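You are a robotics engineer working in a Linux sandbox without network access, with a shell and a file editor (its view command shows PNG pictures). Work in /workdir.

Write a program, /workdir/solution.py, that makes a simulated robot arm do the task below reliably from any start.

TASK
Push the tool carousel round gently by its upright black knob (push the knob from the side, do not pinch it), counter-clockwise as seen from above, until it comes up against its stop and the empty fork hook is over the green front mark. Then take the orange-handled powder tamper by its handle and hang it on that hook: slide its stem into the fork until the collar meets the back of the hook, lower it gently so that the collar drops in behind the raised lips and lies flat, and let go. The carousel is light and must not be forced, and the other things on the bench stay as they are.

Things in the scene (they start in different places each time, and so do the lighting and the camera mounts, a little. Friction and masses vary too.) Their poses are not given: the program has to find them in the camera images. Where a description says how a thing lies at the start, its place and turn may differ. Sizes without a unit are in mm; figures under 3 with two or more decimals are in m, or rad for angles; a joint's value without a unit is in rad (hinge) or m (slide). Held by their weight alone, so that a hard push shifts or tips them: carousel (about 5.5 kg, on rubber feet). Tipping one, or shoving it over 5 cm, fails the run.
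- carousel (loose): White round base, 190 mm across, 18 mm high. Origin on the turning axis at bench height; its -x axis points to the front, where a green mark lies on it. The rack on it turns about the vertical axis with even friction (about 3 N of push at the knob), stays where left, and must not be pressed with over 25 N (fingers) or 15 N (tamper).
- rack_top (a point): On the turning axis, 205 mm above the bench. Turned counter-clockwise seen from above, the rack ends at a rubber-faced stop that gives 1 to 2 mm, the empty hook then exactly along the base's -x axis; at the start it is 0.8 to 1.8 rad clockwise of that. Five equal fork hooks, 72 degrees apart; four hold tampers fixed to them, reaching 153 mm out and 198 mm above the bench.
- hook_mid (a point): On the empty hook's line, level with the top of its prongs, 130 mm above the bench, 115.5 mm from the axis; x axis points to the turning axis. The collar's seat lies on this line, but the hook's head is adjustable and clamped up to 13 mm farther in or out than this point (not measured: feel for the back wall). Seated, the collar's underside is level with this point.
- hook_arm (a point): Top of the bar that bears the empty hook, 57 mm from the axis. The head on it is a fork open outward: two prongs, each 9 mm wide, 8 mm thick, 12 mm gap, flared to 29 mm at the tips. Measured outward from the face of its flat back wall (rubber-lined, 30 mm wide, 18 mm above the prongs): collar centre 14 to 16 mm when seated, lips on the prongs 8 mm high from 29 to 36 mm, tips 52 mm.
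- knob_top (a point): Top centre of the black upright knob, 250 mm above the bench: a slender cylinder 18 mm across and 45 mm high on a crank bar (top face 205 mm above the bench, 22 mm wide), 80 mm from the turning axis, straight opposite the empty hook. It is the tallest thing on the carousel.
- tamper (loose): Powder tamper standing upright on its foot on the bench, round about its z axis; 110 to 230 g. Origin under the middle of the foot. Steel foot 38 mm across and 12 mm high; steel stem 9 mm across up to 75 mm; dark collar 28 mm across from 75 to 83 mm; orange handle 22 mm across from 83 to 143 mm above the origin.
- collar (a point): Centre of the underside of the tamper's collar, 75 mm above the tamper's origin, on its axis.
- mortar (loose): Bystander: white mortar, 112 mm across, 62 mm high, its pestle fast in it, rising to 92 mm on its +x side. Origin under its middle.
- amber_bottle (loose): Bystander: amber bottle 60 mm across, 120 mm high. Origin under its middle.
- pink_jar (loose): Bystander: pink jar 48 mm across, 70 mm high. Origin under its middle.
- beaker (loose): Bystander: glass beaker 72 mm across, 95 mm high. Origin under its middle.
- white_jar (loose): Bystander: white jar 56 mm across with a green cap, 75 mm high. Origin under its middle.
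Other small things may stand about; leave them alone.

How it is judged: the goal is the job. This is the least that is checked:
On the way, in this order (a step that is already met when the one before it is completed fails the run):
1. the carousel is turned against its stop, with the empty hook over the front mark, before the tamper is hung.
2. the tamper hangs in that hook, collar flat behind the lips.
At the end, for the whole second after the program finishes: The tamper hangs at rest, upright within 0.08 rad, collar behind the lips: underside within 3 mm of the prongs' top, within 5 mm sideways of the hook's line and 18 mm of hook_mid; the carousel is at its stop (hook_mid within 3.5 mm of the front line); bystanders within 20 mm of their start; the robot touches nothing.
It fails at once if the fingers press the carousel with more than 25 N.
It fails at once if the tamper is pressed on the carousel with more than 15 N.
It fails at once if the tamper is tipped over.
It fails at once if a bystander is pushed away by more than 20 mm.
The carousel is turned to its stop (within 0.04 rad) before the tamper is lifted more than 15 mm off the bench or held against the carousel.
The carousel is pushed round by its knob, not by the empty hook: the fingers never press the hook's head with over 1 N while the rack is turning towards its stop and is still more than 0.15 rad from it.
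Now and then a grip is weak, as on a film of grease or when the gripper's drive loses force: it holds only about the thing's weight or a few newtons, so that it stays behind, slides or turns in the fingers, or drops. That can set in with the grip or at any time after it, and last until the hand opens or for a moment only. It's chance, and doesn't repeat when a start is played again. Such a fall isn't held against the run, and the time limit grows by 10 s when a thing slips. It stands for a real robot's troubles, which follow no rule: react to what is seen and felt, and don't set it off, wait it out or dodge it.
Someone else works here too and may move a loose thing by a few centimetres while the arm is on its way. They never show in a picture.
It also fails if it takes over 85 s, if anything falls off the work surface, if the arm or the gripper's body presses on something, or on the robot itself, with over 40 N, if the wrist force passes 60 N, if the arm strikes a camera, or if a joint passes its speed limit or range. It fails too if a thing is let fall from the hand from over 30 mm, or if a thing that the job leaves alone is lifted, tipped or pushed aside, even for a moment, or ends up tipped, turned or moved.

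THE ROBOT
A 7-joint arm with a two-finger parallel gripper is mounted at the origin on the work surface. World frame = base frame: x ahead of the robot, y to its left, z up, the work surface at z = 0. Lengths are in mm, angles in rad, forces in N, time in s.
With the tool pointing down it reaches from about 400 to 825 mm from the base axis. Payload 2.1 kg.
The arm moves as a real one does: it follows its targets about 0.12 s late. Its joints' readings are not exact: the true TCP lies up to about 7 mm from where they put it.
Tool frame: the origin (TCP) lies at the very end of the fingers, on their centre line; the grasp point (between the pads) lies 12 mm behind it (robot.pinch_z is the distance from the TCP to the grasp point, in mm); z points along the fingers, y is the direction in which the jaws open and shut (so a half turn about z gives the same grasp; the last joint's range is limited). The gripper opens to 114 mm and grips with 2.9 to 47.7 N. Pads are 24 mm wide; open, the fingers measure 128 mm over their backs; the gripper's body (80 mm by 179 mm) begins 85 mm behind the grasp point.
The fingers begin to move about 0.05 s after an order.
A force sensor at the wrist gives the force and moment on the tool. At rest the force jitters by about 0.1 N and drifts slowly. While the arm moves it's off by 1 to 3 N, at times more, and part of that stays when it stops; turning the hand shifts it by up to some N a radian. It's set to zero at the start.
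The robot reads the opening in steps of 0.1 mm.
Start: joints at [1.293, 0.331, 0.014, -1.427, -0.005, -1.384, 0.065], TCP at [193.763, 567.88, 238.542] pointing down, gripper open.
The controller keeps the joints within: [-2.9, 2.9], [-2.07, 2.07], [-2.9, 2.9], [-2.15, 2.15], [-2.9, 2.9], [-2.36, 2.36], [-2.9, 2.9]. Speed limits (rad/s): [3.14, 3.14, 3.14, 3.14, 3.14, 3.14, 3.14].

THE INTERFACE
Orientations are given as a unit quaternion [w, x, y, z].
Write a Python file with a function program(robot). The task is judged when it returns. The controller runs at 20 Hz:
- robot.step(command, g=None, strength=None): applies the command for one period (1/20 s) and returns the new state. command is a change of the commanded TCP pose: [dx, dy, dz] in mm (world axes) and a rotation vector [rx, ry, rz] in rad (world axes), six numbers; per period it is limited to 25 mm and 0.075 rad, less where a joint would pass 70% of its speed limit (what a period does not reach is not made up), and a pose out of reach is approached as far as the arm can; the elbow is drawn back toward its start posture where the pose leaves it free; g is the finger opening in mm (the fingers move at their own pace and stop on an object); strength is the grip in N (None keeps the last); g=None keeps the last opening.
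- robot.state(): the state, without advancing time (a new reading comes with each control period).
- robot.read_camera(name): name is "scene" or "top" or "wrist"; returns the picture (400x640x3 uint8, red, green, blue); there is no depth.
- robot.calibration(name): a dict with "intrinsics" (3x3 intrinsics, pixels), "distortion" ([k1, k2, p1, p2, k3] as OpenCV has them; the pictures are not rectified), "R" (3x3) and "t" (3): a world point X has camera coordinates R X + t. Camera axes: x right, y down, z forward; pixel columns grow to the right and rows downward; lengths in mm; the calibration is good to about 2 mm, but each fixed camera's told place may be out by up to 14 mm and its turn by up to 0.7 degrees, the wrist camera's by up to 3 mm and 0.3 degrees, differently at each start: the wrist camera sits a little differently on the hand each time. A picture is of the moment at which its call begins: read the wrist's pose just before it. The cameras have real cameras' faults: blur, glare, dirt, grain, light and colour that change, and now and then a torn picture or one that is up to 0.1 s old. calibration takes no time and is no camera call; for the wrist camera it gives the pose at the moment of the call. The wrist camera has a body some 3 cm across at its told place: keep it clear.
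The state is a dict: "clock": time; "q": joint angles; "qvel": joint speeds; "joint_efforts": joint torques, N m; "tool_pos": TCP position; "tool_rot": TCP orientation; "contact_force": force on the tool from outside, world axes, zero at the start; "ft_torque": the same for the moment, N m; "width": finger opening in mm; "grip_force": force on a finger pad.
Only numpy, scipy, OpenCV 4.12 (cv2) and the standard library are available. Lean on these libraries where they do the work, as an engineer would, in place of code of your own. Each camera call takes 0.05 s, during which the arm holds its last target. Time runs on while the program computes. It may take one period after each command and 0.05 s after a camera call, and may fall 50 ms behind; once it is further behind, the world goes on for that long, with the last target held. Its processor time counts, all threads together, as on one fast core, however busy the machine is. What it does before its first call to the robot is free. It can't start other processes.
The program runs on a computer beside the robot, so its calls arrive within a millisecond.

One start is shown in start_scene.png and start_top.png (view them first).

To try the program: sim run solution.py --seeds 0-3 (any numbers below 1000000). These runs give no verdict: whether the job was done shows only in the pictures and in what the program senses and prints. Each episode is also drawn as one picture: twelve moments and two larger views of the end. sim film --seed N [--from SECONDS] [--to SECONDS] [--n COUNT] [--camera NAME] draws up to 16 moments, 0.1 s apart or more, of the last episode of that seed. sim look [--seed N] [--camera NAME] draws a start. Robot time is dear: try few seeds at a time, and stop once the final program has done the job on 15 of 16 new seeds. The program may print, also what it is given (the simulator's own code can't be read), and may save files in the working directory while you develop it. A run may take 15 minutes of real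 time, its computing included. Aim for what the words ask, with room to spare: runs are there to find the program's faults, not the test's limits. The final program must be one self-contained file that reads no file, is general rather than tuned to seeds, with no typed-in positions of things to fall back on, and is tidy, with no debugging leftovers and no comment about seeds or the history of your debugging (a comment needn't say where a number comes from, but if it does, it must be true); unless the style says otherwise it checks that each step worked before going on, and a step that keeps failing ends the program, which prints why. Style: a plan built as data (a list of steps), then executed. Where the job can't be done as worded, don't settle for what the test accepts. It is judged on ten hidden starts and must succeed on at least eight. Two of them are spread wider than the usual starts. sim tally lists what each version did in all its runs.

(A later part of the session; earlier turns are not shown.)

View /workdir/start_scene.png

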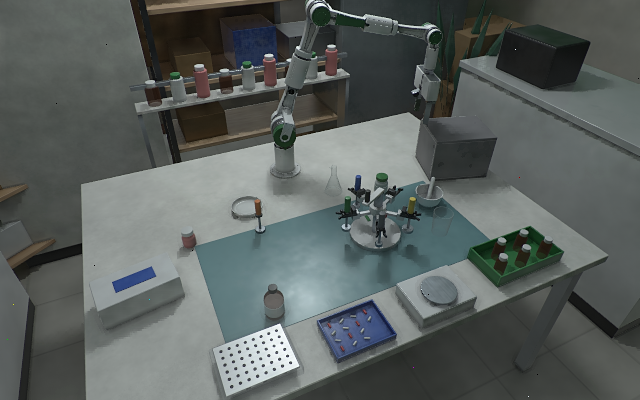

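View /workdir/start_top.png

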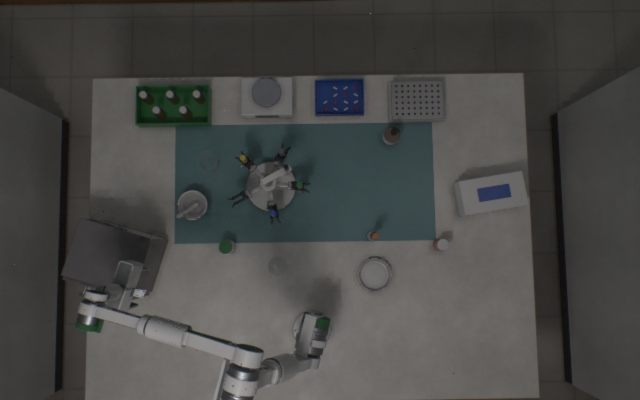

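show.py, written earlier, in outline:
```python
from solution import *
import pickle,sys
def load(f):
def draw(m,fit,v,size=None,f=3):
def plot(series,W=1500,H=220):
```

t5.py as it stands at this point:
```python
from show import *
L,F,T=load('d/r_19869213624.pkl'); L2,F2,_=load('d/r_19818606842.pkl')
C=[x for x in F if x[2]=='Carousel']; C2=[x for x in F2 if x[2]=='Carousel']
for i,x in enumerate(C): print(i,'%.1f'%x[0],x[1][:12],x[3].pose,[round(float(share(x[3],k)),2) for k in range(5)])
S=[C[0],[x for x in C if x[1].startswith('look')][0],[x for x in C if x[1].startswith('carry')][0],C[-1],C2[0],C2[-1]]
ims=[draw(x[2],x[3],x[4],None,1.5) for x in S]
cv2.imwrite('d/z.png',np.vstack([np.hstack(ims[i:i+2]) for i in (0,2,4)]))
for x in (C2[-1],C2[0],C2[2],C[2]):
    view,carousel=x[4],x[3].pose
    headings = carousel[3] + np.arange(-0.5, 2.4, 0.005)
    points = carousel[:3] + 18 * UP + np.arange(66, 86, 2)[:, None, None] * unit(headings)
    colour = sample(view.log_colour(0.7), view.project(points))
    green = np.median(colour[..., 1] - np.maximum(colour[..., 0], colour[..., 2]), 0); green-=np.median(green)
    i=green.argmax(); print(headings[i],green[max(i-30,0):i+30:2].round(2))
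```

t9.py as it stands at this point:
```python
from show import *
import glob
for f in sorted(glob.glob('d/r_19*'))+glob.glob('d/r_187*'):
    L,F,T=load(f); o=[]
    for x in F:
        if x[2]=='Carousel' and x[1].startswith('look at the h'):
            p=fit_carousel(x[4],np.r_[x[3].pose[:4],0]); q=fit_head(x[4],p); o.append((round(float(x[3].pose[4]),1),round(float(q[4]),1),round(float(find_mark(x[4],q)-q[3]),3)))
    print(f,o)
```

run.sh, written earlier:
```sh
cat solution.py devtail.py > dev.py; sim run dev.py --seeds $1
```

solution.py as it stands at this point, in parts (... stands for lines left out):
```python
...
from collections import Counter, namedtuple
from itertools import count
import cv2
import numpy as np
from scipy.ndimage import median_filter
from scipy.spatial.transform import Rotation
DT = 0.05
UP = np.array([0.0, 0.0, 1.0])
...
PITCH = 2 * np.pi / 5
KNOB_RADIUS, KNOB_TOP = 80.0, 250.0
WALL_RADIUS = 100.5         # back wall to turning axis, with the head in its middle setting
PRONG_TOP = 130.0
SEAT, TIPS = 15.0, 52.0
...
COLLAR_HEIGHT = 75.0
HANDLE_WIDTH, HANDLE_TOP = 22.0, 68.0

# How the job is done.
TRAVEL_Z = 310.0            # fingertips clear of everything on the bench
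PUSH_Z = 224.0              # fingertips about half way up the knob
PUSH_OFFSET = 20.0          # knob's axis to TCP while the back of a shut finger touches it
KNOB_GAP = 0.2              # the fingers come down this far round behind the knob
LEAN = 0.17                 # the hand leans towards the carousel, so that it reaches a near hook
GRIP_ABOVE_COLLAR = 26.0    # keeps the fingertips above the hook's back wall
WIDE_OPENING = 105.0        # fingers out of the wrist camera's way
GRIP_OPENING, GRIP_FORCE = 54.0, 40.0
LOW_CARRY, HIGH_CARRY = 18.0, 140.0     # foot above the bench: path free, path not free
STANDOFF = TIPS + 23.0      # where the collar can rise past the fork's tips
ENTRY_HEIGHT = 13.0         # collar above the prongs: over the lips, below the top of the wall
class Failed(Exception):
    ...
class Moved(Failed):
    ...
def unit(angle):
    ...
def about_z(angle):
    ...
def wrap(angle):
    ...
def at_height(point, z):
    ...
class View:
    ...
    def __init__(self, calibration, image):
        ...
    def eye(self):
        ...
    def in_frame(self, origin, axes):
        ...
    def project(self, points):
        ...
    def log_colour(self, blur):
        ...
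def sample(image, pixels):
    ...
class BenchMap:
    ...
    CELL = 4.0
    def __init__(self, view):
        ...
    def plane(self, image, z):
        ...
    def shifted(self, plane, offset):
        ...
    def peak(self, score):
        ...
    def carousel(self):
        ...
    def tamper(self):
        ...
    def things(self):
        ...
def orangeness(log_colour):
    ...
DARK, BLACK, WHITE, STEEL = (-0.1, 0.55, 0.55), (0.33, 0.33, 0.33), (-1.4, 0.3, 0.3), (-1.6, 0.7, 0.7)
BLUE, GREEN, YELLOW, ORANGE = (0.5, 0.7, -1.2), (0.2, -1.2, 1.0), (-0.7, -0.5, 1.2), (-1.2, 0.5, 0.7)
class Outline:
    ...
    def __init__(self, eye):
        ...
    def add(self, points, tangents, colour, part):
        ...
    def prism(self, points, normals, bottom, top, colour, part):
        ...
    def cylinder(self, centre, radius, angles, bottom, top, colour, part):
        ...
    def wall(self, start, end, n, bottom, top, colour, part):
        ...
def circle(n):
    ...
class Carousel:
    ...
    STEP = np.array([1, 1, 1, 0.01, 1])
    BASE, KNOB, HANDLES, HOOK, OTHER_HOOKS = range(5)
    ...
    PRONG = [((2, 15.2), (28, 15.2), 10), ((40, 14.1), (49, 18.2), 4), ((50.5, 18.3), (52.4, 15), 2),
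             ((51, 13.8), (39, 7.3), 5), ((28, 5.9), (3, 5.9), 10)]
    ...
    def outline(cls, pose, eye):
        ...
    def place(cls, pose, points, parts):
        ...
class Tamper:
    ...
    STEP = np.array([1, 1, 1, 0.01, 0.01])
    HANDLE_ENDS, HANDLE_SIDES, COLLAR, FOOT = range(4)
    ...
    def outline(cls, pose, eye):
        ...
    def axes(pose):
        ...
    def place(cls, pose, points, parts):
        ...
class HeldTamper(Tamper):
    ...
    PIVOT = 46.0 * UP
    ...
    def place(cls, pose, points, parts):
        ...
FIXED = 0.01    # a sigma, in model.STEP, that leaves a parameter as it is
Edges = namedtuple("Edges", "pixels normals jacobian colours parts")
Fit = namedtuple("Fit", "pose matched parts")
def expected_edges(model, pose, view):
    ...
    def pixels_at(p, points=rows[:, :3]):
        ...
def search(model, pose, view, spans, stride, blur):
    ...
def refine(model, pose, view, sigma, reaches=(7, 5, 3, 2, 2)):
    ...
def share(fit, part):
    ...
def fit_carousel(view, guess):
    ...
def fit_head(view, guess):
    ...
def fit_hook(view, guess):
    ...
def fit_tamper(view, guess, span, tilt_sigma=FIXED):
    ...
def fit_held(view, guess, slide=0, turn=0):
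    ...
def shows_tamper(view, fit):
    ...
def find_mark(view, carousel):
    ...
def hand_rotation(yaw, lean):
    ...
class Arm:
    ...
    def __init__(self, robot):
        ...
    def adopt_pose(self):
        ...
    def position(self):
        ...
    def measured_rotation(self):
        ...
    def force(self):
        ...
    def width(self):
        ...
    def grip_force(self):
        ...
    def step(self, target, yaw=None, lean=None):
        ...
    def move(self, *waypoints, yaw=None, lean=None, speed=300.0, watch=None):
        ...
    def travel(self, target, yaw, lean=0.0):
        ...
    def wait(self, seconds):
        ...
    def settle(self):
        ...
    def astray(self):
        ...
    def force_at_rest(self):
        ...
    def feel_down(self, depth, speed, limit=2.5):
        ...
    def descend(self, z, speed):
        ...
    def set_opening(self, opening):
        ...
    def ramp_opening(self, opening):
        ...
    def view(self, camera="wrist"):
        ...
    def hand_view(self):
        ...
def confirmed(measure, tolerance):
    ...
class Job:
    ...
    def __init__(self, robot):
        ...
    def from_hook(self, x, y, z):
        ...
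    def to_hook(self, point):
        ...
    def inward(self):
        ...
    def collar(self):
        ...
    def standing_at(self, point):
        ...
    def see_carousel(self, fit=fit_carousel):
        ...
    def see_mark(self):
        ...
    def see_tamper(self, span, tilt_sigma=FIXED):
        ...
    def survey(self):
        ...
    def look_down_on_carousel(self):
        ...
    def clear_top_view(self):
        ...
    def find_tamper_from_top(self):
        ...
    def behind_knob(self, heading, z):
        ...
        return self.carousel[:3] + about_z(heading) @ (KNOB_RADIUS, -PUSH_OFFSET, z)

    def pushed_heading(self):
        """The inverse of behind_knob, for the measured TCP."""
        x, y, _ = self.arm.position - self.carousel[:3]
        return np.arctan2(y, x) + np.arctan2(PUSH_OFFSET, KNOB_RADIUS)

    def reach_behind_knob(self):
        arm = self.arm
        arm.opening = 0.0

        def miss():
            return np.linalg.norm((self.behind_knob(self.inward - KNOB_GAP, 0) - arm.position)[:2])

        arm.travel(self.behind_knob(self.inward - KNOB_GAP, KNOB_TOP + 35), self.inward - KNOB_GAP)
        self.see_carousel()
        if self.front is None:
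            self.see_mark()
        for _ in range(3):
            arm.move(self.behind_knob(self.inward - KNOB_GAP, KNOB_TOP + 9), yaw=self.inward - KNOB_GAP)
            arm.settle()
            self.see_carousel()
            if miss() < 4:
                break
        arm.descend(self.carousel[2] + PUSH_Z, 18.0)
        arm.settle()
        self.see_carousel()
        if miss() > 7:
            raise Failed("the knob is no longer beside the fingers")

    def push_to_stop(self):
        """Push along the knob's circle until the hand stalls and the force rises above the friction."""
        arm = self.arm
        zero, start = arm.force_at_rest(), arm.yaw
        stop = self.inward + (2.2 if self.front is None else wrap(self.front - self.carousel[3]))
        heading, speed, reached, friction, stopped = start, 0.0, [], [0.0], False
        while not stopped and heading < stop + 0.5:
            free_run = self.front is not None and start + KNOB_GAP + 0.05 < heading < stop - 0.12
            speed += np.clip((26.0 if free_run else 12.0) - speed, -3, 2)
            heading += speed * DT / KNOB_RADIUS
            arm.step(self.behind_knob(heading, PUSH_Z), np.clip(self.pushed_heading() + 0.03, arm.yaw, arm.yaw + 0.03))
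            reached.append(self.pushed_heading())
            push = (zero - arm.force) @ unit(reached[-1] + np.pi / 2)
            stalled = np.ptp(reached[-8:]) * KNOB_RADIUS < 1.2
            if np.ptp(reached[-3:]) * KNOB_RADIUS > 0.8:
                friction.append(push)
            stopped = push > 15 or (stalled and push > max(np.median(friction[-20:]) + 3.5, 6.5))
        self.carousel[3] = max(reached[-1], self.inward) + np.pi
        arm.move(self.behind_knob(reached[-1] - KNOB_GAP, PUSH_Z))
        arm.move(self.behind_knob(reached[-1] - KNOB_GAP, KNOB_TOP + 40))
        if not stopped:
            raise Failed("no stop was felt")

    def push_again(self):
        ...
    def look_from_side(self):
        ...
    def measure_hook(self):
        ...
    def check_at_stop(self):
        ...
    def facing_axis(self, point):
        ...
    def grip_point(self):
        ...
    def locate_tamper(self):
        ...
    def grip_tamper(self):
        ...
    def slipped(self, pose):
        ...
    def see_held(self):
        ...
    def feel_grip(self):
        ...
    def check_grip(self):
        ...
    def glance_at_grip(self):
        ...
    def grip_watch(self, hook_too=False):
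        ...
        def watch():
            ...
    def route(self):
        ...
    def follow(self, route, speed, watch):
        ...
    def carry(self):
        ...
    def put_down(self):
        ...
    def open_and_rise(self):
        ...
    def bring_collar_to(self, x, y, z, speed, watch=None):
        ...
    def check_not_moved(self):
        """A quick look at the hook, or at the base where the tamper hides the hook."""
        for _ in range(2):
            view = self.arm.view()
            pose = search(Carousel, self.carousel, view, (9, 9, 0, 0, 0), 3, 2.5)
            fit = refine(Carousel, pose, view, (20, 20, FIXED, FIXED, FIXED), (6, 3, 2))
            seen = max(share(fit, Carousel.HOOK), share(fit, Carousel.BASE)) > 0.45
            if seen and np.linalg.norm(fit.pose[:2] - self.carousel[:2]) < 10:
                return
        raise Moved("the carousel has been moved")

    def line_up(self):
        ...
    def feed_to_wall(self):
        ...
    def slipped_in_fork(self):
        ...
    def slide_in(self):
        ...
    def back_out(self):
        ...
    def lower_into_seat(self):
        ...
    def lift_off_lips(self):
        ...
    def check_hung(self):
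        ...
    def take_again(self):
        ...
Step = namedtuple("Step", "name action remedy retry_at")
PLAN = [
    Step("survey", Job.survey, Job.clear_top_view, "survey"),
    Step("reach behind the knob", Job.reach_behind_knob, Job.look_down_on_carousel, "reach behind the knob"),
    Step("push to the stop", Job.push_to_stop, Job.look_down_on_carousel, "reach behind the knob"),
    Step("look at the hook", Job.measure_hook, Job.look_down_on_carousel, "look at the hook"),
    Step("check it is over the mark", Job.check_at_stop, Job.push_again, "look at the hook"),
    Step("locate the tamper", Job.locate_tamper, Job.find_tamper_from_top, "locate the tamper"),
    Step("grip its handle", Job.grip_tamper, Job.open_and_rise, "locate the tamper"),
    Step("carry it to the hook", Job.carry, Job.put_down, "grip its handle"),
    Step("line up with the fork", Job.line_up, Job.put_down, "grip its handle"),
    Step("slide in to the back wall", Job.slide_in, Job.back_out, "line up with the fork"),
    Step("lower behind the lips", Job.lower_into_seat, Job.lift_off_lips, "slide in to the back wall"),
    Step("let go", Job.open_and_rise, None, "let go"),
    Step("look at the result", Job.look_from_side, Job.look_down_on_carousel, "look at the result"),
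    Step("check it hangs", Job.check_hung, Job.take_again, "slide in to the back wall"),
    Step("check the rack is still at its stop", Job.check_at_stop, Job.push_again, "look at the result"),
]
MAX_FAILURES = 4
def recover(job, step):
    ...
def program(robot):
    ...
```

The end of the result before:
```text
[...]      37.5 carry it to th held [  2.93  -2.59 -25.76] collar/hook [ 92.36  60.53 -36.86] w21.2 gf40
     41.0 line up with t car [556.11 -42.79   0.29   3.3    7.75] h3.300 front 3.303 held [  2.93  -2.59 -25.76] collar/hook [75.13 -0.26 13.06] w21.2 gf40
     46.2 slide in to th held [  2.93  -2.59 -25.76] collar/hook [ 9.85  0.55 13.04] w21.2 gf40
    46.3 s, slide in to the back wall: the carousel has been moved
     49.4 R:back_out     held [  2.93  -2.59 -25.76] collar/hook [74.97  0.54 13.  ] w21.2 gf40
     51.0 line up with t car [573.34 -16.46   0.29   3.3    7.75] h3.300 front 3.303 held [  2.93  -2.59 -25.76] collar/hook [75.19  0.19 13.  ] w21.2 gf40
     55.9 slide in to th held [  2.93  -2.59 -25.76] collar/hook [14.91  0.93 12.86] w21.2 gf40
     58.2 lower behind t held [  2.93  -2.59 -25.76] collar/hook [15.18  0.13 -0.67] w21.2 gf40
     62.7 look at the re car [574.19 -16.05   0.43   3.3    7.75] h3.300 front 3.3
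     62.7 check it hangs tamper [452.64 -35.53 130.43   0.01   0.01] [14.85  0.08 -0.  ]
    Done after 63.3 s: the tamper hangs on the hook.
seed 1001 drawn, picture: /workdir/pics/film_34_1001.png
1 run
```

```bash
cd /workdir; cat > t5.py <<'E'
from show import *
L,F,T=load('d/r_20151049719.pkl')
for x in L:
    if x[0]>11.8: print('%.2f'%x[0],x[1][:8],x[2],x[4]['tool_pos'],x[4]['contact_force'],x[4]['ft_torque'],round(x[4]['width'],1),round(x[4]['grip_force'],1),round(x[4]['qvel'][6],2))
for f in ('d/r_20032771232.pkl','d/r_20173863011.pkl'):
  L,F,T=load(f)
  C=[x for x in F if x[2]=='Carousel' and x[1][:4] in('slid','lowe','line')]
  for i,x in enumerate(C): print(i,'%.1f'%x[0],x[1][:12],x[3].pose,[round(float(share(x[3],k)),2) for k in (0,2,3)])
E
python3 t5.py; sim film --seed 1004 --from 12.3 --to 13.8 --n 16 --camera wrist
```

```text
11.85 reach be [ 639.306 -184.46   254.183] [ 639.296 -184.46   256.117] [-1.971  0.731 -0.094] [-0.046 -0.002 -0.034] 0.5 0.0 0.01
11.90 reach be [ 639.306 -184.46   253.283] [ 639.295 -184.465  255.222] [-2.125  0.264  0.005] [-0.039 -0.023 -0.019] 0.5 0.0 0.01
11.95 reach be [ 639.306 -184.46   252.383] [ 639.298 -184.467  254.329] [-1.968  0.676  0.084] [-0.026 -0.026 -0.011] 0.5 0.0 0.01
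12.00 reach be [ 639.306 -184.46   251.483] [ 639.299 -184.468  253.434] [-2.081  0.78  -0.064] [-0.038 -0.014 -0.042] 0.5 0.0 0.01
12.05 reach be [ 639.306 -184.46   250.583] [ 639.299 -184.47   252.537] [-2.302  0.894 -0.184] [-0.033 -0.02  -0.021] 0.5 0.0 0.01
12.10 reach be [ 639.306 -184.46   249.683] [ 639.301 -184.47   251.639] [-2.117  0.884  0.018] [-0.046 -0.005 -0.029] 0.5 0.0 0.01
12.15 reach be [ 639.306 -184.46   248.783] [ 639.301 -184.469  250.741] [-2.097  0.465 -0.079] [-0.05  -0.003 -0.027] 0.5 0.0 0.01
12.20 reach be [ 639.306 -184.46   247.883] [ 639.302 -184.467  249.841] [-2.245  0.451  0.077] [-0.048  0.005 -0.025] 0.5 0.0 0.01
12.25 reach be [ 639.306 -184.46   246.983] [ 639.302 -184.467  248.943] [-2.057  0.399 -0.14 ] [-0.041 -0.019 -0.023] 0.5 0.0 0.01
12.30 reach be [ 639.306 -184.46   246.083] [ 639.303 -184.466  248.043] [-1.851  0.526 -0.303] [-0.041 -0.007 -0.036] 0.5 0.0 0.01
12.35 reach be [ 639.306 -184.46   245.183] [ 639.303 -184.466  247.144] [-1.874  0.188  0.01 ] [-0.044 -0.001 -0.015] 0.5 0.0 0.01
12.40 reach be [ 639.306 -184.46   244.283] [ 639.304 -184.465  246.244] [-1.937  0.389  0.086] [-0.042 -0.014 -0.036] 0.5 0.0 0.01
12.45 reach be [ 639.306 -184.46   243.383] [ 639.304 -184.464  245.343] [-2.095  0.378  0.176] [-0.029  0.003 -0.024] 0.5 0.0 0.01
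12.50 reach be [ 639.306 -184.46   242.483] [ 639.304 -184.465  244.442] [-2.131  0.495 -0.022] [-0.034 -0.016 -0.031] 0.5 0.0 0.01
12.55 reach be [ 639.306 -184.46   241.583] [ 639.306 -184.464  243.544] [-2.181  0.66   0.009] [-0.05  -0.011 -0.027] 0.5 0.0 0.01
12.60 reach be [ 639.306 -184.46   240.683] [ 639.306 -184.464  242.646] [-2.138  0.733  0.017] [-0.062 -0.011 -0.022] 0.5 0.0 0.01
12.65 reach be [ 639.306 -184.46   239.783] [ 639.303 -184.462  241.754] [-1.983  0.644  0.114] [-0.041 -0.026 -0.022] 0.5 0.0 0.01
12.70 reach be [ 639.306 -184.46   238.883] [ 639.335 -184.467  240.94 ] [-4.021  0.358 -0.165] [ 0.006 -0.251 -0.027] 1.2 797.7 -0.08
12.75 reach be [ 639.306 -184.46   237.983] [ 638.605 -184.36   240.505] [-1.587  1.418  1.709] [-0.062  0.058  0.046] 3.4 1569.4 0.04
12.80 reach be [ 639.306 -184.46   237.083] [ 637.905 -184.148  240.167] [-0.285 -0.232  4.513] [-0.15   0.282  0.184] 5.2 1737.9 0.36
12.85 reach be [ 639.306 -184.46   240.467] [ 637.594 -183.933  239.866] [-0.347  1.104  4.598] [-0.157  0.78   0.049] 6.2 1819.2 0.01
12.90 reach be [ 639.306 -184.46   241.21 ] [ 637.638 -183.696  239.687] [-0.216  1.229  2.652] [-0.229  0.889  0.099] 6.4 1886.1 0.0
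12.95 reach be [ 639.306 -184.46   243.291] [ 637.516 -183.547  239.534] [-0.484  1.347  1.513] [-0.251  1.038  0.101] 6.6 1937.1 0.04
13.00 reach be [ 639.306 -184.46   246.298] [ 637.14  -183.436  239.404] [ 0.197  0.995 -0.827] [-0.318  0.912  0.002] 6.8 1972.4 0.12
13.05 reach be [ 639.306 -184.46   249.636] [ 637.037 -183.245  239.381] [ 1.571  0.203 -5.559] [-0.537  0.607  0.011] 6.9 2006.4 0.01
13.10 reach be [ 639.306 -184.46   252.643] [ 636.701 -183.101  239.457] [  1.773  -0.277 -13.419] [-0.612  0.649  0.002] 6.9 2034.2 0.02
13.15 reach be [ 639.306 -184.46   254.724] [ 636.145 -182.875  239.7  ] [  1.13   -0.509 -20.697] [-0.689  0.605  0.041] 7.0 2054.9 -0.02
13.20 reach be [ 639.306 -184.46   255.467] [ 635.227 -182.268  240.267] [ -0.037  -0.005 -27.108] [-0.699  0.525  0.094] 7.1 2069.1 0.0
13.25 R:look_d [ 639.306 -184.46   256.151] [ 633.969 -181.492  241.023] [ -0.77    0.518 -29.565] [-0.727  0.511  0.088] 7.1 2077.7 0.05
13.30 R:look_d [ 639.306 -184.46   258.167] [ 631.878 -180.771  241.662] [ -2.213   0.506 -30.339] [-0.644  0.603  0.005] 10.1 2066.5 0.01
13.35 R:look_d [ 639.306 -184.46   261.416] [ 629.779 -180.581  241.891] [ -3.798   0.69  -32.317] [-0.495  1.233  0.018] 15.5 2071.0 -0.03
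13.40 R:look_d [ 639.306 -184.46   265.733] [ 627.573 -180.503  242.138] [ -5.757   1.092 -36.013] [-0.542  1.618  0.103] 21.8 2073.4 -0.05
13.45 R:look_d [ 639.306 -184.46   270.903] [ 625.848 -180.     242.811] [ -6.561   1.948 -41.244] [-0.56   1.743  0.355] 28.4 2075.2 -0.09
13.50 R:look_d [ 639.306 -184.46   276.666] [ 624.715 -178.477  244.246] [ -7.31    2.734 -46.12 ] [-0.785  1.881  0.553] 35.0 2076.2 -0.03
13.55 R:look_d [ 639.306 -184.46   282.734] [ 623.852 -176.447  246.564] [ -7.799   4.47  -50.371] [-0.948  2.024  0.535] 41.8 2075.7 0.04
13.60 R:look_d [ 639.306 -184.46   288.801] [ 623.533 -175.224  249.658] [ -7.59    5.441 -54.134] [-1.165  1.908  0.393] 48.5 2071.5 0.08
13.65 R:look_d [ 639.306 -184.46   294.564] [ 624.019 -175.112  253.719] [ -6.866   5.181 -57.59 ] [-1.546  1.591  0.236] 55.3 2063.8 0.08
13.70 R:look_d [ 639.306 -184.46   299.734] [ 625.261 -176.333  258.814] [ -4.249   3.568 -57.481] [-1.963  1.136  0.131] 62.0 2052.4 0.08
13.75 R:look_d [ 639.306 -184.46   304.051] [ 626.133 -180.168  264.955] [  5.141  -6.385 -69.536] [-1.15   2.096  2.058] 68.8 1397.0 -1.37
0 41.0 line up with [630.816  62.428   2.214   2.976 -10.987] [0.39, 0.0, 0.97]
1 41.1 line up with [630.806  62.277   2.214   2.975 -10.987] [0.22, 0.0, 0.92]
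2 41.3 line up with [630.799  62.35    2.214   2.975 -10.986] [0.22, 0.0, 0.97]
3 41.6 line up with [630.779  62.429   2.214   2.975 -10.987] [0.33, 0.0, 0.97]
4 41.8 line up with [630.312  62.523   2.214   2.975 -10.987] [0.21, 0.0, 0.97]
5 42.1 line up with [630.545  62.604   2.214   2.975 -10.987] [0.14, 0.0, 0.85]
6 42.3 line up with [631.676  62.474   2.214   2.975 -10.987] [0.5, 0.0, 0.73]
7 42.6 line up with [632.072  62.422   2.214   2.975 -10.987] [0.74, 0.0, 0.71]
8 42.8 line up with [631.969  62.461   2.214   2.975 -10.987] [0.82, 0.0, 0.68]
9 43.4 line up with [630.103  61.695   2.214   2.965 -10.986] [0.21, 0.0, 0.92]
10 43.5 line up with [631.756  62.06    2.214   2.972 -10.987] [0.83, 0.0, 0.63]
11 43.6 line up with [631.738  62.132   2.214   2.972 -10.987] [0.79, 0.0, 0.61]
12 44.8 line up with [630.552  62.072   2.214   2.969 -10.986] [0.28, 0.0, 0.97]
13 44.9 line up with [630.596  62.08    2.214   2.97  -10.986] [0.31, 0.0, 0.98]
14 45.3 slide in to  [630.735  62.054   2.214   2.97  -10.986] [0.52, 0.0, 0.95]
15 45.5 slide in to  [631.099  62.013   2.214   2.97  -10.986] [0.71, 0.0, 0.89]
16 45.8 slide in to  [630.623  62.177   2.214   2.97  -10.986] [0.36, 0.57, 0.94]
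17 46.0 slide in to  [630.548  62.277   2.214   2.97  -10.986] [0.29, 0.67, 0.94]
18 46.3 slide in to  [630.673  62.276   2.214   2.97  -10.986] [0.41, 0.67, 0.9]
19 46.5 slide in to  [630.615  62.35    2.214   2.97  -10.986] [0.31, 0.63, 0.82]
20 46.8 slide in to  [630.464  62.426   2.214   2.97  -10.986] [0.15, 0.67, 0.76]
21 47.0 slide in to  [630.431  62.532   2.214   2.97  -10.986] [0.12, 0.63, 0.69]
22 47.3 slide in to  [630.478  62.557   2.214   2.97  -10.986] [0.09, 0.67, 0.71]
23 47.5 slide in to  [630.692  62.603   2.214   2.97  -10.986] [0.2, 0.63, 0.6]
24 49.7 slide in to  [630.786  62.643   2.214   2.97  -10.986] [0.35, 0.69, 0.35]
25 49.7 slide in to  [630.682  62.629   2.214   2.97  -10.986] [0.22, 0.76, 0.44]
26 52.9 line up with [630.983  62.262   2.214   2.972 -10.986] [0.66, 0.0, 0.95]
27 52.9 line up with [631.594  62.402   2.214   2.975 -10.986] [0.83, 0.0, 0.76]
28 53.3 slide in to  [631.431  62.283   2.214   2.973 -10.986] [0.83, 0.0, 0.79]
29 53.6 slide in to  [631.292  62.377   2.214   2.973 -10.986] [0.79, 0.0, 0.89]
30 53.8 slide in to  [631.117  62.452   2.214   2.973 -10.986] [0.65, 1.0, 0.89]
31 54.1 slide in to  [631.23   62.476   2.214   2.973 -10.986] [0.68, 0.82, 0.85]
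32 54.3 slide in to  [631.091  62.608   2.214   2.973 -10.986] [0.67, 0.81, 0.87]
33 54.6 slide in to  [631.137  62.587   2.213   2.973 -10.986] [0.58, 0.61, 0.76]
34 54.8 slide in to  [631.019  62.651   2.213   2.973 -10.986] [0.36, 0.69, 0.74]
35 55.1 slide in to  [630.998  62.734   2.213   2.973 -10.986] [0.44, 0.67, 0.65]
36 55.3 slide in to  [630.939  62.803   2.214   2.973 -10.986] [0.26, 0.63, 0.63]
37 55.6 slide in to  [631.069  62.848   2.213   2.973 -10.986] [0.43, 0.63, 0.66]
38 55.8 slide in to  [631.343  62.795   2.213   2.973 -10.986] [0.51, 0.67, 0.65]
39 57.7 slide in to  [631.132  62.619   2.214   2.973 -10.986] [0.5, 0.79, 0.35]
40 59.9 lower behind [631.184  62.693   2.214   2.973 -10.986] [0.69, 0.66, 0.34]
0 37.6 line up with [556.958 -42.497   0.285   3.306   7.745] [0.0, 0.0, 0.97]
1 37.7 line up with [556.875 -42.444   0.285   3.307   7.745] [0.0, 0.0, 0.95]
2 38.0 line up with [556.918 -42.392   0.285   3.306   7.745] [0.0, 0.0, 0.97]
3 38.2 line up with [556.698 -42.322   0.285   3.306   7.745] [0.0, 0.0, 0.89]
4 38.5 line up with [556.254 -42.378   0.285   3.306   7.745] [0.33, 0.0, 0.97]
5 38.7 line up with [556.19  -42.225   0.285   3.306   7.745] [0.18, 0.0, 0.95]
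6 39.0 line up with [556.018 -42.077   0.285   3.306   7.745] [0.41, 0.0, 0.97]
7 39.2 line up with [555.663 -41.962   0.285   3.306   7.745] [0.45, 0.0, 0.98]
8 39.5 line up with [555.722 -41.89    0.285   3.306   7.745] [0.24, 0.0, 0.85]
9 39.8 line up with [556.053 -42.742   0.285   3.299   7.745] [0.57, 0.0, 0.82]
10 39.9 line up with [555.974 -42.904   0.285   3.298   7.745] [0.57, 0.0, 0.87]
11 41.1 line up with [556.148 -42.816   0.285   3.3     7.745] [0.71, 0.0, 0.95]
12 41.2 line up with [556.07  -42.772   0.285   3.3     7.745] [0.71, 0.0, 0.95]
13 41.6 slide in to  [556.1   -42.809   0.285   3.3     7.746] [0.71, 0.0, 0.95]
14 41.8 slide in to  [556.397 -42.727   0.285   3.3     7.746] [0.78, 0.0, 0.92]
15 42.1 slide in to  [556.24  -42.704   0.285   3.3     7.746] [0.76, 0.0, 0.95]
16 42.3 slide in to  [556.4   -42.616   0.285   3.3     7.746] [0.81, 0.0, 0.87]
17 42.6 slide in to  [556.509 -42.509   0.285   3.3     7.745] [0.86, 0.0, 0.84]
18 42.8 slide in to  [556.214 -42.511   0.285   3.3     7.745] [0.87, 0.75, 0.84]
19 43.1 slide in to  [556.407 -42.433   0.285   3.3     7.745] [0.91, 0.4, 0.68]
20 43.3 slide in to  [556.384 -42.48    0.285   3.3     7.745] [0.97, 0.33, 0.66]
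21 43.6 slide in to  [556.3   -42.427   0.285   3.3     7.745] [0.89, 0.26, 0.63]
22 43.8 slide in to  [556.004 -42.369   0.285   3.3     7.745] [0.87, 0.33, 0.68]
23 46.3 slide in to  [563.947 -50.613   0.285   3.3     7.745] [0.12, 0.17, 0.32]
24 46.3 slide in to  [566.691 -50.468   0.285   3.3     7.745] [0.15, 0.21, 0.31]
25 49.6 line up with [573.017 -15.887   0.285   3.305   7.745] [0.11, 0.0, 0.98]
26 49.7 line up with [573.002 -15.884   0.285   3.305   7.745] [0.33, 0.0, 0.98]
27 49.9 line up with [572.977 -15.867   0.285   3.305   7.745] [0.44, 0.0, 1.0]
28 50.2 line up with [572.976 -15.713   0.285   3.305   7.745] [0.43, 0.0, 0.95]
29 50.4 line up with [573.393 -15.682   0.285   3.305   7.746] [0.74, 0.0, 0.94]
30 51.1 line up with [573.289 -16.448   0.285   3.3     7.746] [0.73, 0.0, 0.97]
31 51.2 line up with [573.392 -16.467   0.285   3.3     7.746] [0.71, 0.0, 0.94]
32 51.6 slide in to  [573.424 -16.457   0.285   3.3     7.746] [0.71, 0.0, 0.94]
33 51.9 slide in to  [573.668 -16.38    0.285   3.3     7.746] [0.78, 0.0, 0.92]
34 52.1 slide in to  [573.462 -16.354   0.285   3.3     7.746] [0.76, 0.0, 0.94]
35 52.4 slide in to  [573.623 -16.277   0.285   3.3     7.746] [0.81, 0.0, 0.85]
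36 52.6 slide in to  [573.669 -16.155   0.285   3.3     7.746] [0.79, 0.0, 0.81]
37 52.9 slide in to  [573.659 -16.198   0.285   3.3     7.746] [0.84, 0.67, 0.74]
38 53.1 slide in to  [573.6   -16.096   0.285   3.3     7.746] [0.88, 0.56, 0.68]
39 53.4 slide in to  [573.545 -16.097   0.285   3.3     7.746] [0.97, 0.4, 0.69]
40 53.6 slide in to  [573.458 -16.074   0.285   3.3     7.746] [0.92, 0.35, 0.65]
41 53.9 slide in to  [573.387 -15.989   0.285   3.3     7.746] [0.87, 0.24, 0.66]
42 56.0 slide in to  [573.278 -15.853   0.285   3.3     7.746] [0.74, 0.3, 0.37]
43 58.3 lower behind [573.205 -15.807   0.285   3.3     7.746] [0.72, 0.27, 0.37]
picture: /workdir/pics/part_5_1004.png
```

```bash
cd /workdir; python3 - <<'E'
s=open('solution.py').read()
def rep(a,b):
    global s
    assert s.count(a)==1,a
    s=s.replace(a,b)
def between(a,b,new):
    global s
    i=s.index(a); j=s.index(b,i) if b else len(s); s=s[:i]+new+s[j:]
rep("KNOB_GAP = 0.2              # the fingers come down this far round behind the knob","KNOB_GAP = 0.65             # the fingers come down this far round behind the knob, well clear of it")
between("    def reach_behind_knob","    def push_to_stop",'''    def reach_behind_knob(self):
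        arm = self.arm
        arm.opening = 0.0

        def start(z):
            return self.behind_knob(self.inward - KNOB_GAP, z)

        def miss():
            return np.linalg.norm((start(0) - arm.position)[:2])

        for _ in range(3):
            arm.travel(start(KNOB_TOP + 25), self.inward - 0.2)
            self.see_carousel()
            if miss() < 10:
                break
        if self.front is None:
            self.see_mark()
        arm.move(start(KNOB_TOP + 8))
        arm.descend(start(PUSH_Z)[2], 25.0)
        arm.settle()
        self.see_carousel()
        if miss() > 40:
            raise Failed("the knob is no longer beside the fingers")
        if miss() > 2:
            arm.move(start(PUSH_Z), speed=60)
            arm.settle()

''')
rep('''        zero, start = arm.force_at_rest(), arm.yaw
''','''        zero, heading = arm.force_at_rest(), self.inward - KNOB_GAP
''')
rep("heading, speed, reached, friction, stopped = start, 0.0, [], [0.0], False","speed, reached, friction, stopped = 0.0, [], [0.0], False")
rep('''            free_run = self.front is not None and start + KNOB_GAP + 0.05 < heading < stop - 0.12
            speed += np.clip((26.0 if free_run else 12.0) - speed, -3, 2)
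''','''            closing_in = heading < self.inward - 0.15
            free_run = self.front is not None and self.inward + 0.05 < heading < stop - 0.12
            speed += np.clip((40.0 if closing_in else 26.0 if free_run else 14.0) - speed, -5, 4)
''')
rep('''        arm.move(self.behind_knob(reached[-1] - KNOB_GAP, PUSH_Z))
        arm.move(self.behind_knob(reached[-1] - KNOB_GAP, KNOB_TOP + 40))''','''        arm.move(self.behind_knob(reached[-1] - 0.2, PUSH_Z))
        arm.move(self.behind_knob(reached[-1] - 0.2, KNOB_TOP + 40))''')
rep('''        """A quick look at the hook, or at the base where the tamper hides the hook."""''','''        """A quick look at the hook and, as the tamper comes to hide that, at the base and the handles."""''')
rep('''(20, 20, FIXED, FIXED, FIXED), (6, 3, 2))
            seen = max(share(fit, Carousel.HOOK), share(fit, Carousel.BASE)) > 0.45''','''(20, 20, 1, FIXED, 1), (6, 3, 2))
            seen = max(share(fit, part) for part in (Carousel.HOOK, Carousel.BASE, Carousel.HANDLES)) > 0.45''')
open('solution.py','w').write(s)
E
cat > t9.py <<'E'
from show import *
for f in ('d/r_20032771232.pkl','d/r_20173863011.pkl'):
  L,F,T=load(f); car=None; out=[]
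  for x in F:
    if x[2]=='Carousel' and x[1][:4]=='line': car=x[3].pose
    if x[2]=='Carousel' and x[1][:4] in('slid','lowe'):
      def chk(c):
        pose = search(Carousel, c, x[4], (9, 9, 0, 0, 0), 3, 2.5); fit=refine(Carousel,pose,x[4],(20,20,1,FIXED,1),(6,3,2))
        return max(share(fit,p) for p in (0,2,3)),np.linalg.norm(fit.pose[:2]-c[:2])
      a=chk(car); miss=sum((lambda r:r[0]>.45 and r[1]<10)(chk(car+np.r_[19*unit(t),0,0])) for t in circle(8))
      out.append('%.2f/%.1f/%d'%(*a,miss))
  print(out)
E
python3 t9.py; for s in 1004 1003; do bash run.sh $s; done
```

```text
['0.97/0.8/1', '0.97/1.1/0', '0.98/0.8/3', '0.94/0.8/1', '0.90/0.3/2', '0.82/0.3/1', '0.79/0.3/2', '0.70/0.5/2', '0.68/0.5/1', '0.73/0.7/1', '0.72/0.7/0', '0.76/0.8/0', '0.98/0.1/0', '0.95/0.1/2', '0.95/0.1/1', '0.95/0.1/1', '0.94/0.3/1', '0.79/0.3/1', '0.73/0.5/2', '0.63/0.5/1', '0.63/0.9/1', '0.65/1.0/1', '0.67/0.8/0', '0.71/0.6/0', '0.81/0.5/1']
['0.98/0.4/1', '0.98/0.6/1', '1.00/0.7/1', '1.00/0.5/3', '0.97/0.6/2', '0.89/0.4/0', '0.91/0.5/1', '0.97/0.7/0', '0.92/0.8/1', '0.87/0.5/0', '0.24/12.7/0', '0.34/13.0/0', '0.97/0.4/1', '0.98/0.6/1', '0.98/0.6/1', '0.98/0.4/1', '0.94/0.4/3', '0.89/0.4/0', '0.91/0.5/1', '0.97/0.4/1', '0.92/0.4/1', '0.89/0.4/0', '0.72/0.9/0', '0.72/0.8/0']
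seed 1004: ran (52.98 s, 2.28 s of it while the program computed)
  peaks (forces smoothed over 0.04 s; joint_speed as a share of its limit): {'wrist_N': 7.41, 'joint_speed': 0.43}; upsets: ['carousel was moved 32 mm at 11.0 s']
  printed:
    d/r_20363522797.pkl
      5.6 survey         car [ 646.71 -107.66    4.13    1.89   -0.  ] h1.887 front None
     14.0 reach behind t car [ 619.06 -112.78    5.09    1.89   -0.  ] h1.887 front 3.051
     21.9 push to the st car [ 619.06 -112.78    5.09    3.08   -0.  ] h3.083 front 3.051
     24.0 look at the ho car [ 617.11 -118.48    3.71    3.06   -9.12] h3.062 front 3.062
     26.5 locate the tam tamper [ 433.06 -415.71   78.71   -0.     -0.  ] 
     31.2 grip its handl held [  3.52  -1.18 -25.61] collar/hook [ 68.34 310.47 -54.99] w21.2 gf40
     36.1 carry it to th held [  3.52  -1.18 -25.61] collar/hook [ 92.13  57.57 -36.6 ] w21.2 gf40
     39.5 line up with t car [ 616.98 -118.33    3.71    3.06   -9.12] h3.063 front 3.062 held [  3.52  -1.18 -25.61] collar/hook [74.79 -0.14 12.97] w21.2 gf40
     44.3 slide in to th held [  3.52  -1.18 -25.61] collar/hook [15.31  0.71 12.57] w21.2 gf40
     46.6 lower behind t held [  3.52  -1.18 -25.61] collar/hook [15.55 -0.22 -0.28] w21.2 gf40
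     51.0 look at the re car [ 617.18 -118.52    4.05    3.06   -9.12] h3.062 front 3.062
     51.0 check it hangs tamper [ 511.83 -109.93  134.05    0.01   -0.  ] [14.32 -0.21 -0.  ]
    Done after 51.5 s: the tamper hangs on the hook.
seed 1004 drawn, picture: /workdir/pics/film_35_1004.png
1 run
seed 1003: ran (51.67 s, 2.72 s of it while the program computed)
  peaks (forces smoothed over 0.04 s; joint_speed as a share of its limit): {'wrist_N': 7.53, 'joint_speed': 0.41}; upsets: ['carousel was moved 34 mm at 7.3 s']
  printed:
    d/r_20455458668.pkl
      5.0 survey         car [648.44  39.25   1.19   2.16  -0.  ] h2.159 front 3.206
     12.4 reach behind t car [635.7   72.19   1.71   2.16  -0.  ] h2.160 front 3.206
     20.3 push to the st car [635.7   72.19   1.71   3.23  -0.  ] h3.228 front 3.206
     22.4 look at the ho car [635.15  68.01   1.92   3.21  -6.37] h3.206 front 3.198
     24.7 locate the tam tamper [ 395.74 -275.39   76.92   -0.     -0.  ] 
     29.5 grip its handl held [  2.81  -0.53 -25.98] collar/hook [166.75 327.8  -55.  ] w21.2 gf40
     34.7 carry it to th held [  2.81  -0.53 -25.98] collar/hook [ 95.24  56.03 -36.99] w21.2 gf40
     38.3 line up with t car [634.78  67.97   1.92   3.21  -6.37] h3.210 front 3.198 held [  2.81  -0.53 -25.98] collar/hook [75.1   0.25 13.03] w21.2 gf40
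     43.1 slide in to th held [  2.81  -0.53 -25.98] collar/hook [15.49  0.28 12.48] w21.2 gf40
     45.3 lower behind t held [  2.81  -0.53 -25.98] collar/hook [15.92  0.13  0.32] w21.2 gf40
     49.6 look at the re car [635.16  68.01   2.08   3.21  -6.37] h3.205 front 3.2
     49.6 check it hangs tamper [526.17  61.15 132.08   0.02   0.01] [15.08 -0.08 -0.  ]
    Done after 50.2 s: the tamper hangs on the hook.
seed 1003 drawn, picture: /workdir/pics/film_36_1003.png
1 run
```

```bash
cd /workdir; md5sum solution.py; awk 'length>120' solution.py; sim run solution.py --seeds 2000-2003; sim run solution.py --seeds 2004-2007
```

```text
3f59a54dc49a9a67e9ac7eb18be7440f  solution.py
seed 2000: ran (54.52 s, 1.82 s of it while the program computed)
  peaks (forces smoothed over 0.04 s; joint_speed as a share of its limit): {'wrist_N': 7.9, 'joint_speed': 0.49}; upsets: ['carousel was moved 18 mm at 7.0 s']
  printed:
    Done after 53.2 s: the tamper hangs on the hook.
seed 2001: ran (51.92 s, 1.47 s of it while the program computed)
  peaks (forces smoothed over 0.04 s; joint_speed as a share of its limit): {'wrist_N': 9.33, 'joint_speed': 0.39}
  printed:
    Done after 50.6 s: the tamper hangs on the hook.
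seed 2002: ran (53.98 s, 1.68 s of it while the program computed)
  peaks (forces smoothed over 0.04 s; joint_speed as a share of its limit): {'wrist_N': 7.92, 'joint_speed': 0.54}
  printed:
    Done after 52.7 s: the tamper hangs on the hook.
seed 2003: ran (51.01 s, 1.91 s of it while the program computed)
  peaks (forces smoothed over 0.04 s; joint_speed as a share of its limit): {'wrist_N': 8.64, 'joint_speed': 0.5}
  printed:
    Done after 49.7 s: the tamper hangs on the hook.
seed 2000 drawn, picture: /workdir/pics/film_40_2000.png
seed 2001 drawn, picture: /workdir/pics/film_40_2001.png
seed 2002 drawn, picture: /workdir/pics/film_40_2002.png
seed 2003 drawn, picture: /workdir/pics/film_40_2003.png
4 run
seed 2004: ran (75.92 s, 1.17 s of it while the program computed)
  peaks (forces smoothed over 0.04 s; joint_speed as a share of its limit): {'wrist_N': 9.05, 'joint_speed': 0.36}; upsets: ['carousel was moved 35 mm at 9.6 s']
  printed:
    35.1 s, carry it to the hook: the tamper is not where it was in the fingers
    43.3 s, carry it to the hook: the tamper is not where it was in the fingers
    49.4 s, grip its handle: the wrist picture does not match the tamper
    57.3 s, grip its handle: the wrist picture does not match the tamper
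    66.0 s, grip its handle: the wrist picture does not match the tamper
    74.6 s, grip its handle: the wrist picture does not match the tamper
    Giving up: 'grip its handle' keeps failing.
seed 2005: ran (55.48 s, 1.88 s of it while the program computed)
  peaks (forces smoothed over 0.04 s; joint_speed as a share of its limit): {'wrist_N': 8.98, 'joint_speed': 0.42}; upsets: ['carousel was moved 27 mm at 39.1 s']
  printed:
    Done after 54.2 s: the tamper hangs on the hook.
seed 2006: ran (57.04 s, 1.94 s of it while the program computed)
  peaks (forces smoothed over 0.04 s; joint_speed as a share of its limit): {'wrist_N': 7.75, 'joint_speed': 0.5}; upsets: ['carousel was moved 24 mm at 9.3 s']
  printed:
    Done after 55.7 s: the tamper hangs on the hook.
seed 2007: ran (54.83 s, 1.88 s of it while the program computed)
  peaks (forces smoothed over 0.04 s; joint_speed as a share of its limit): {'wrist_N': 8.16, 'joint_speed': 0.43}; upsets: ['carousel was moved 34 mm at 9.2 s']
  printed:
    Done after 53.5 s: the tamper hangs on the hook.
seed 2004 drawn, picture: /workdir/pics/film_44_2004.png
seed 2005 drawn, picture: /workdir/pics/film_44_2005.png
seed 2006 drawn, picture: /workdir/pics/film_44_2006.png
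seed 2007 drawn, picture: /workdir/pics/film_44_2007.png
4 run
```

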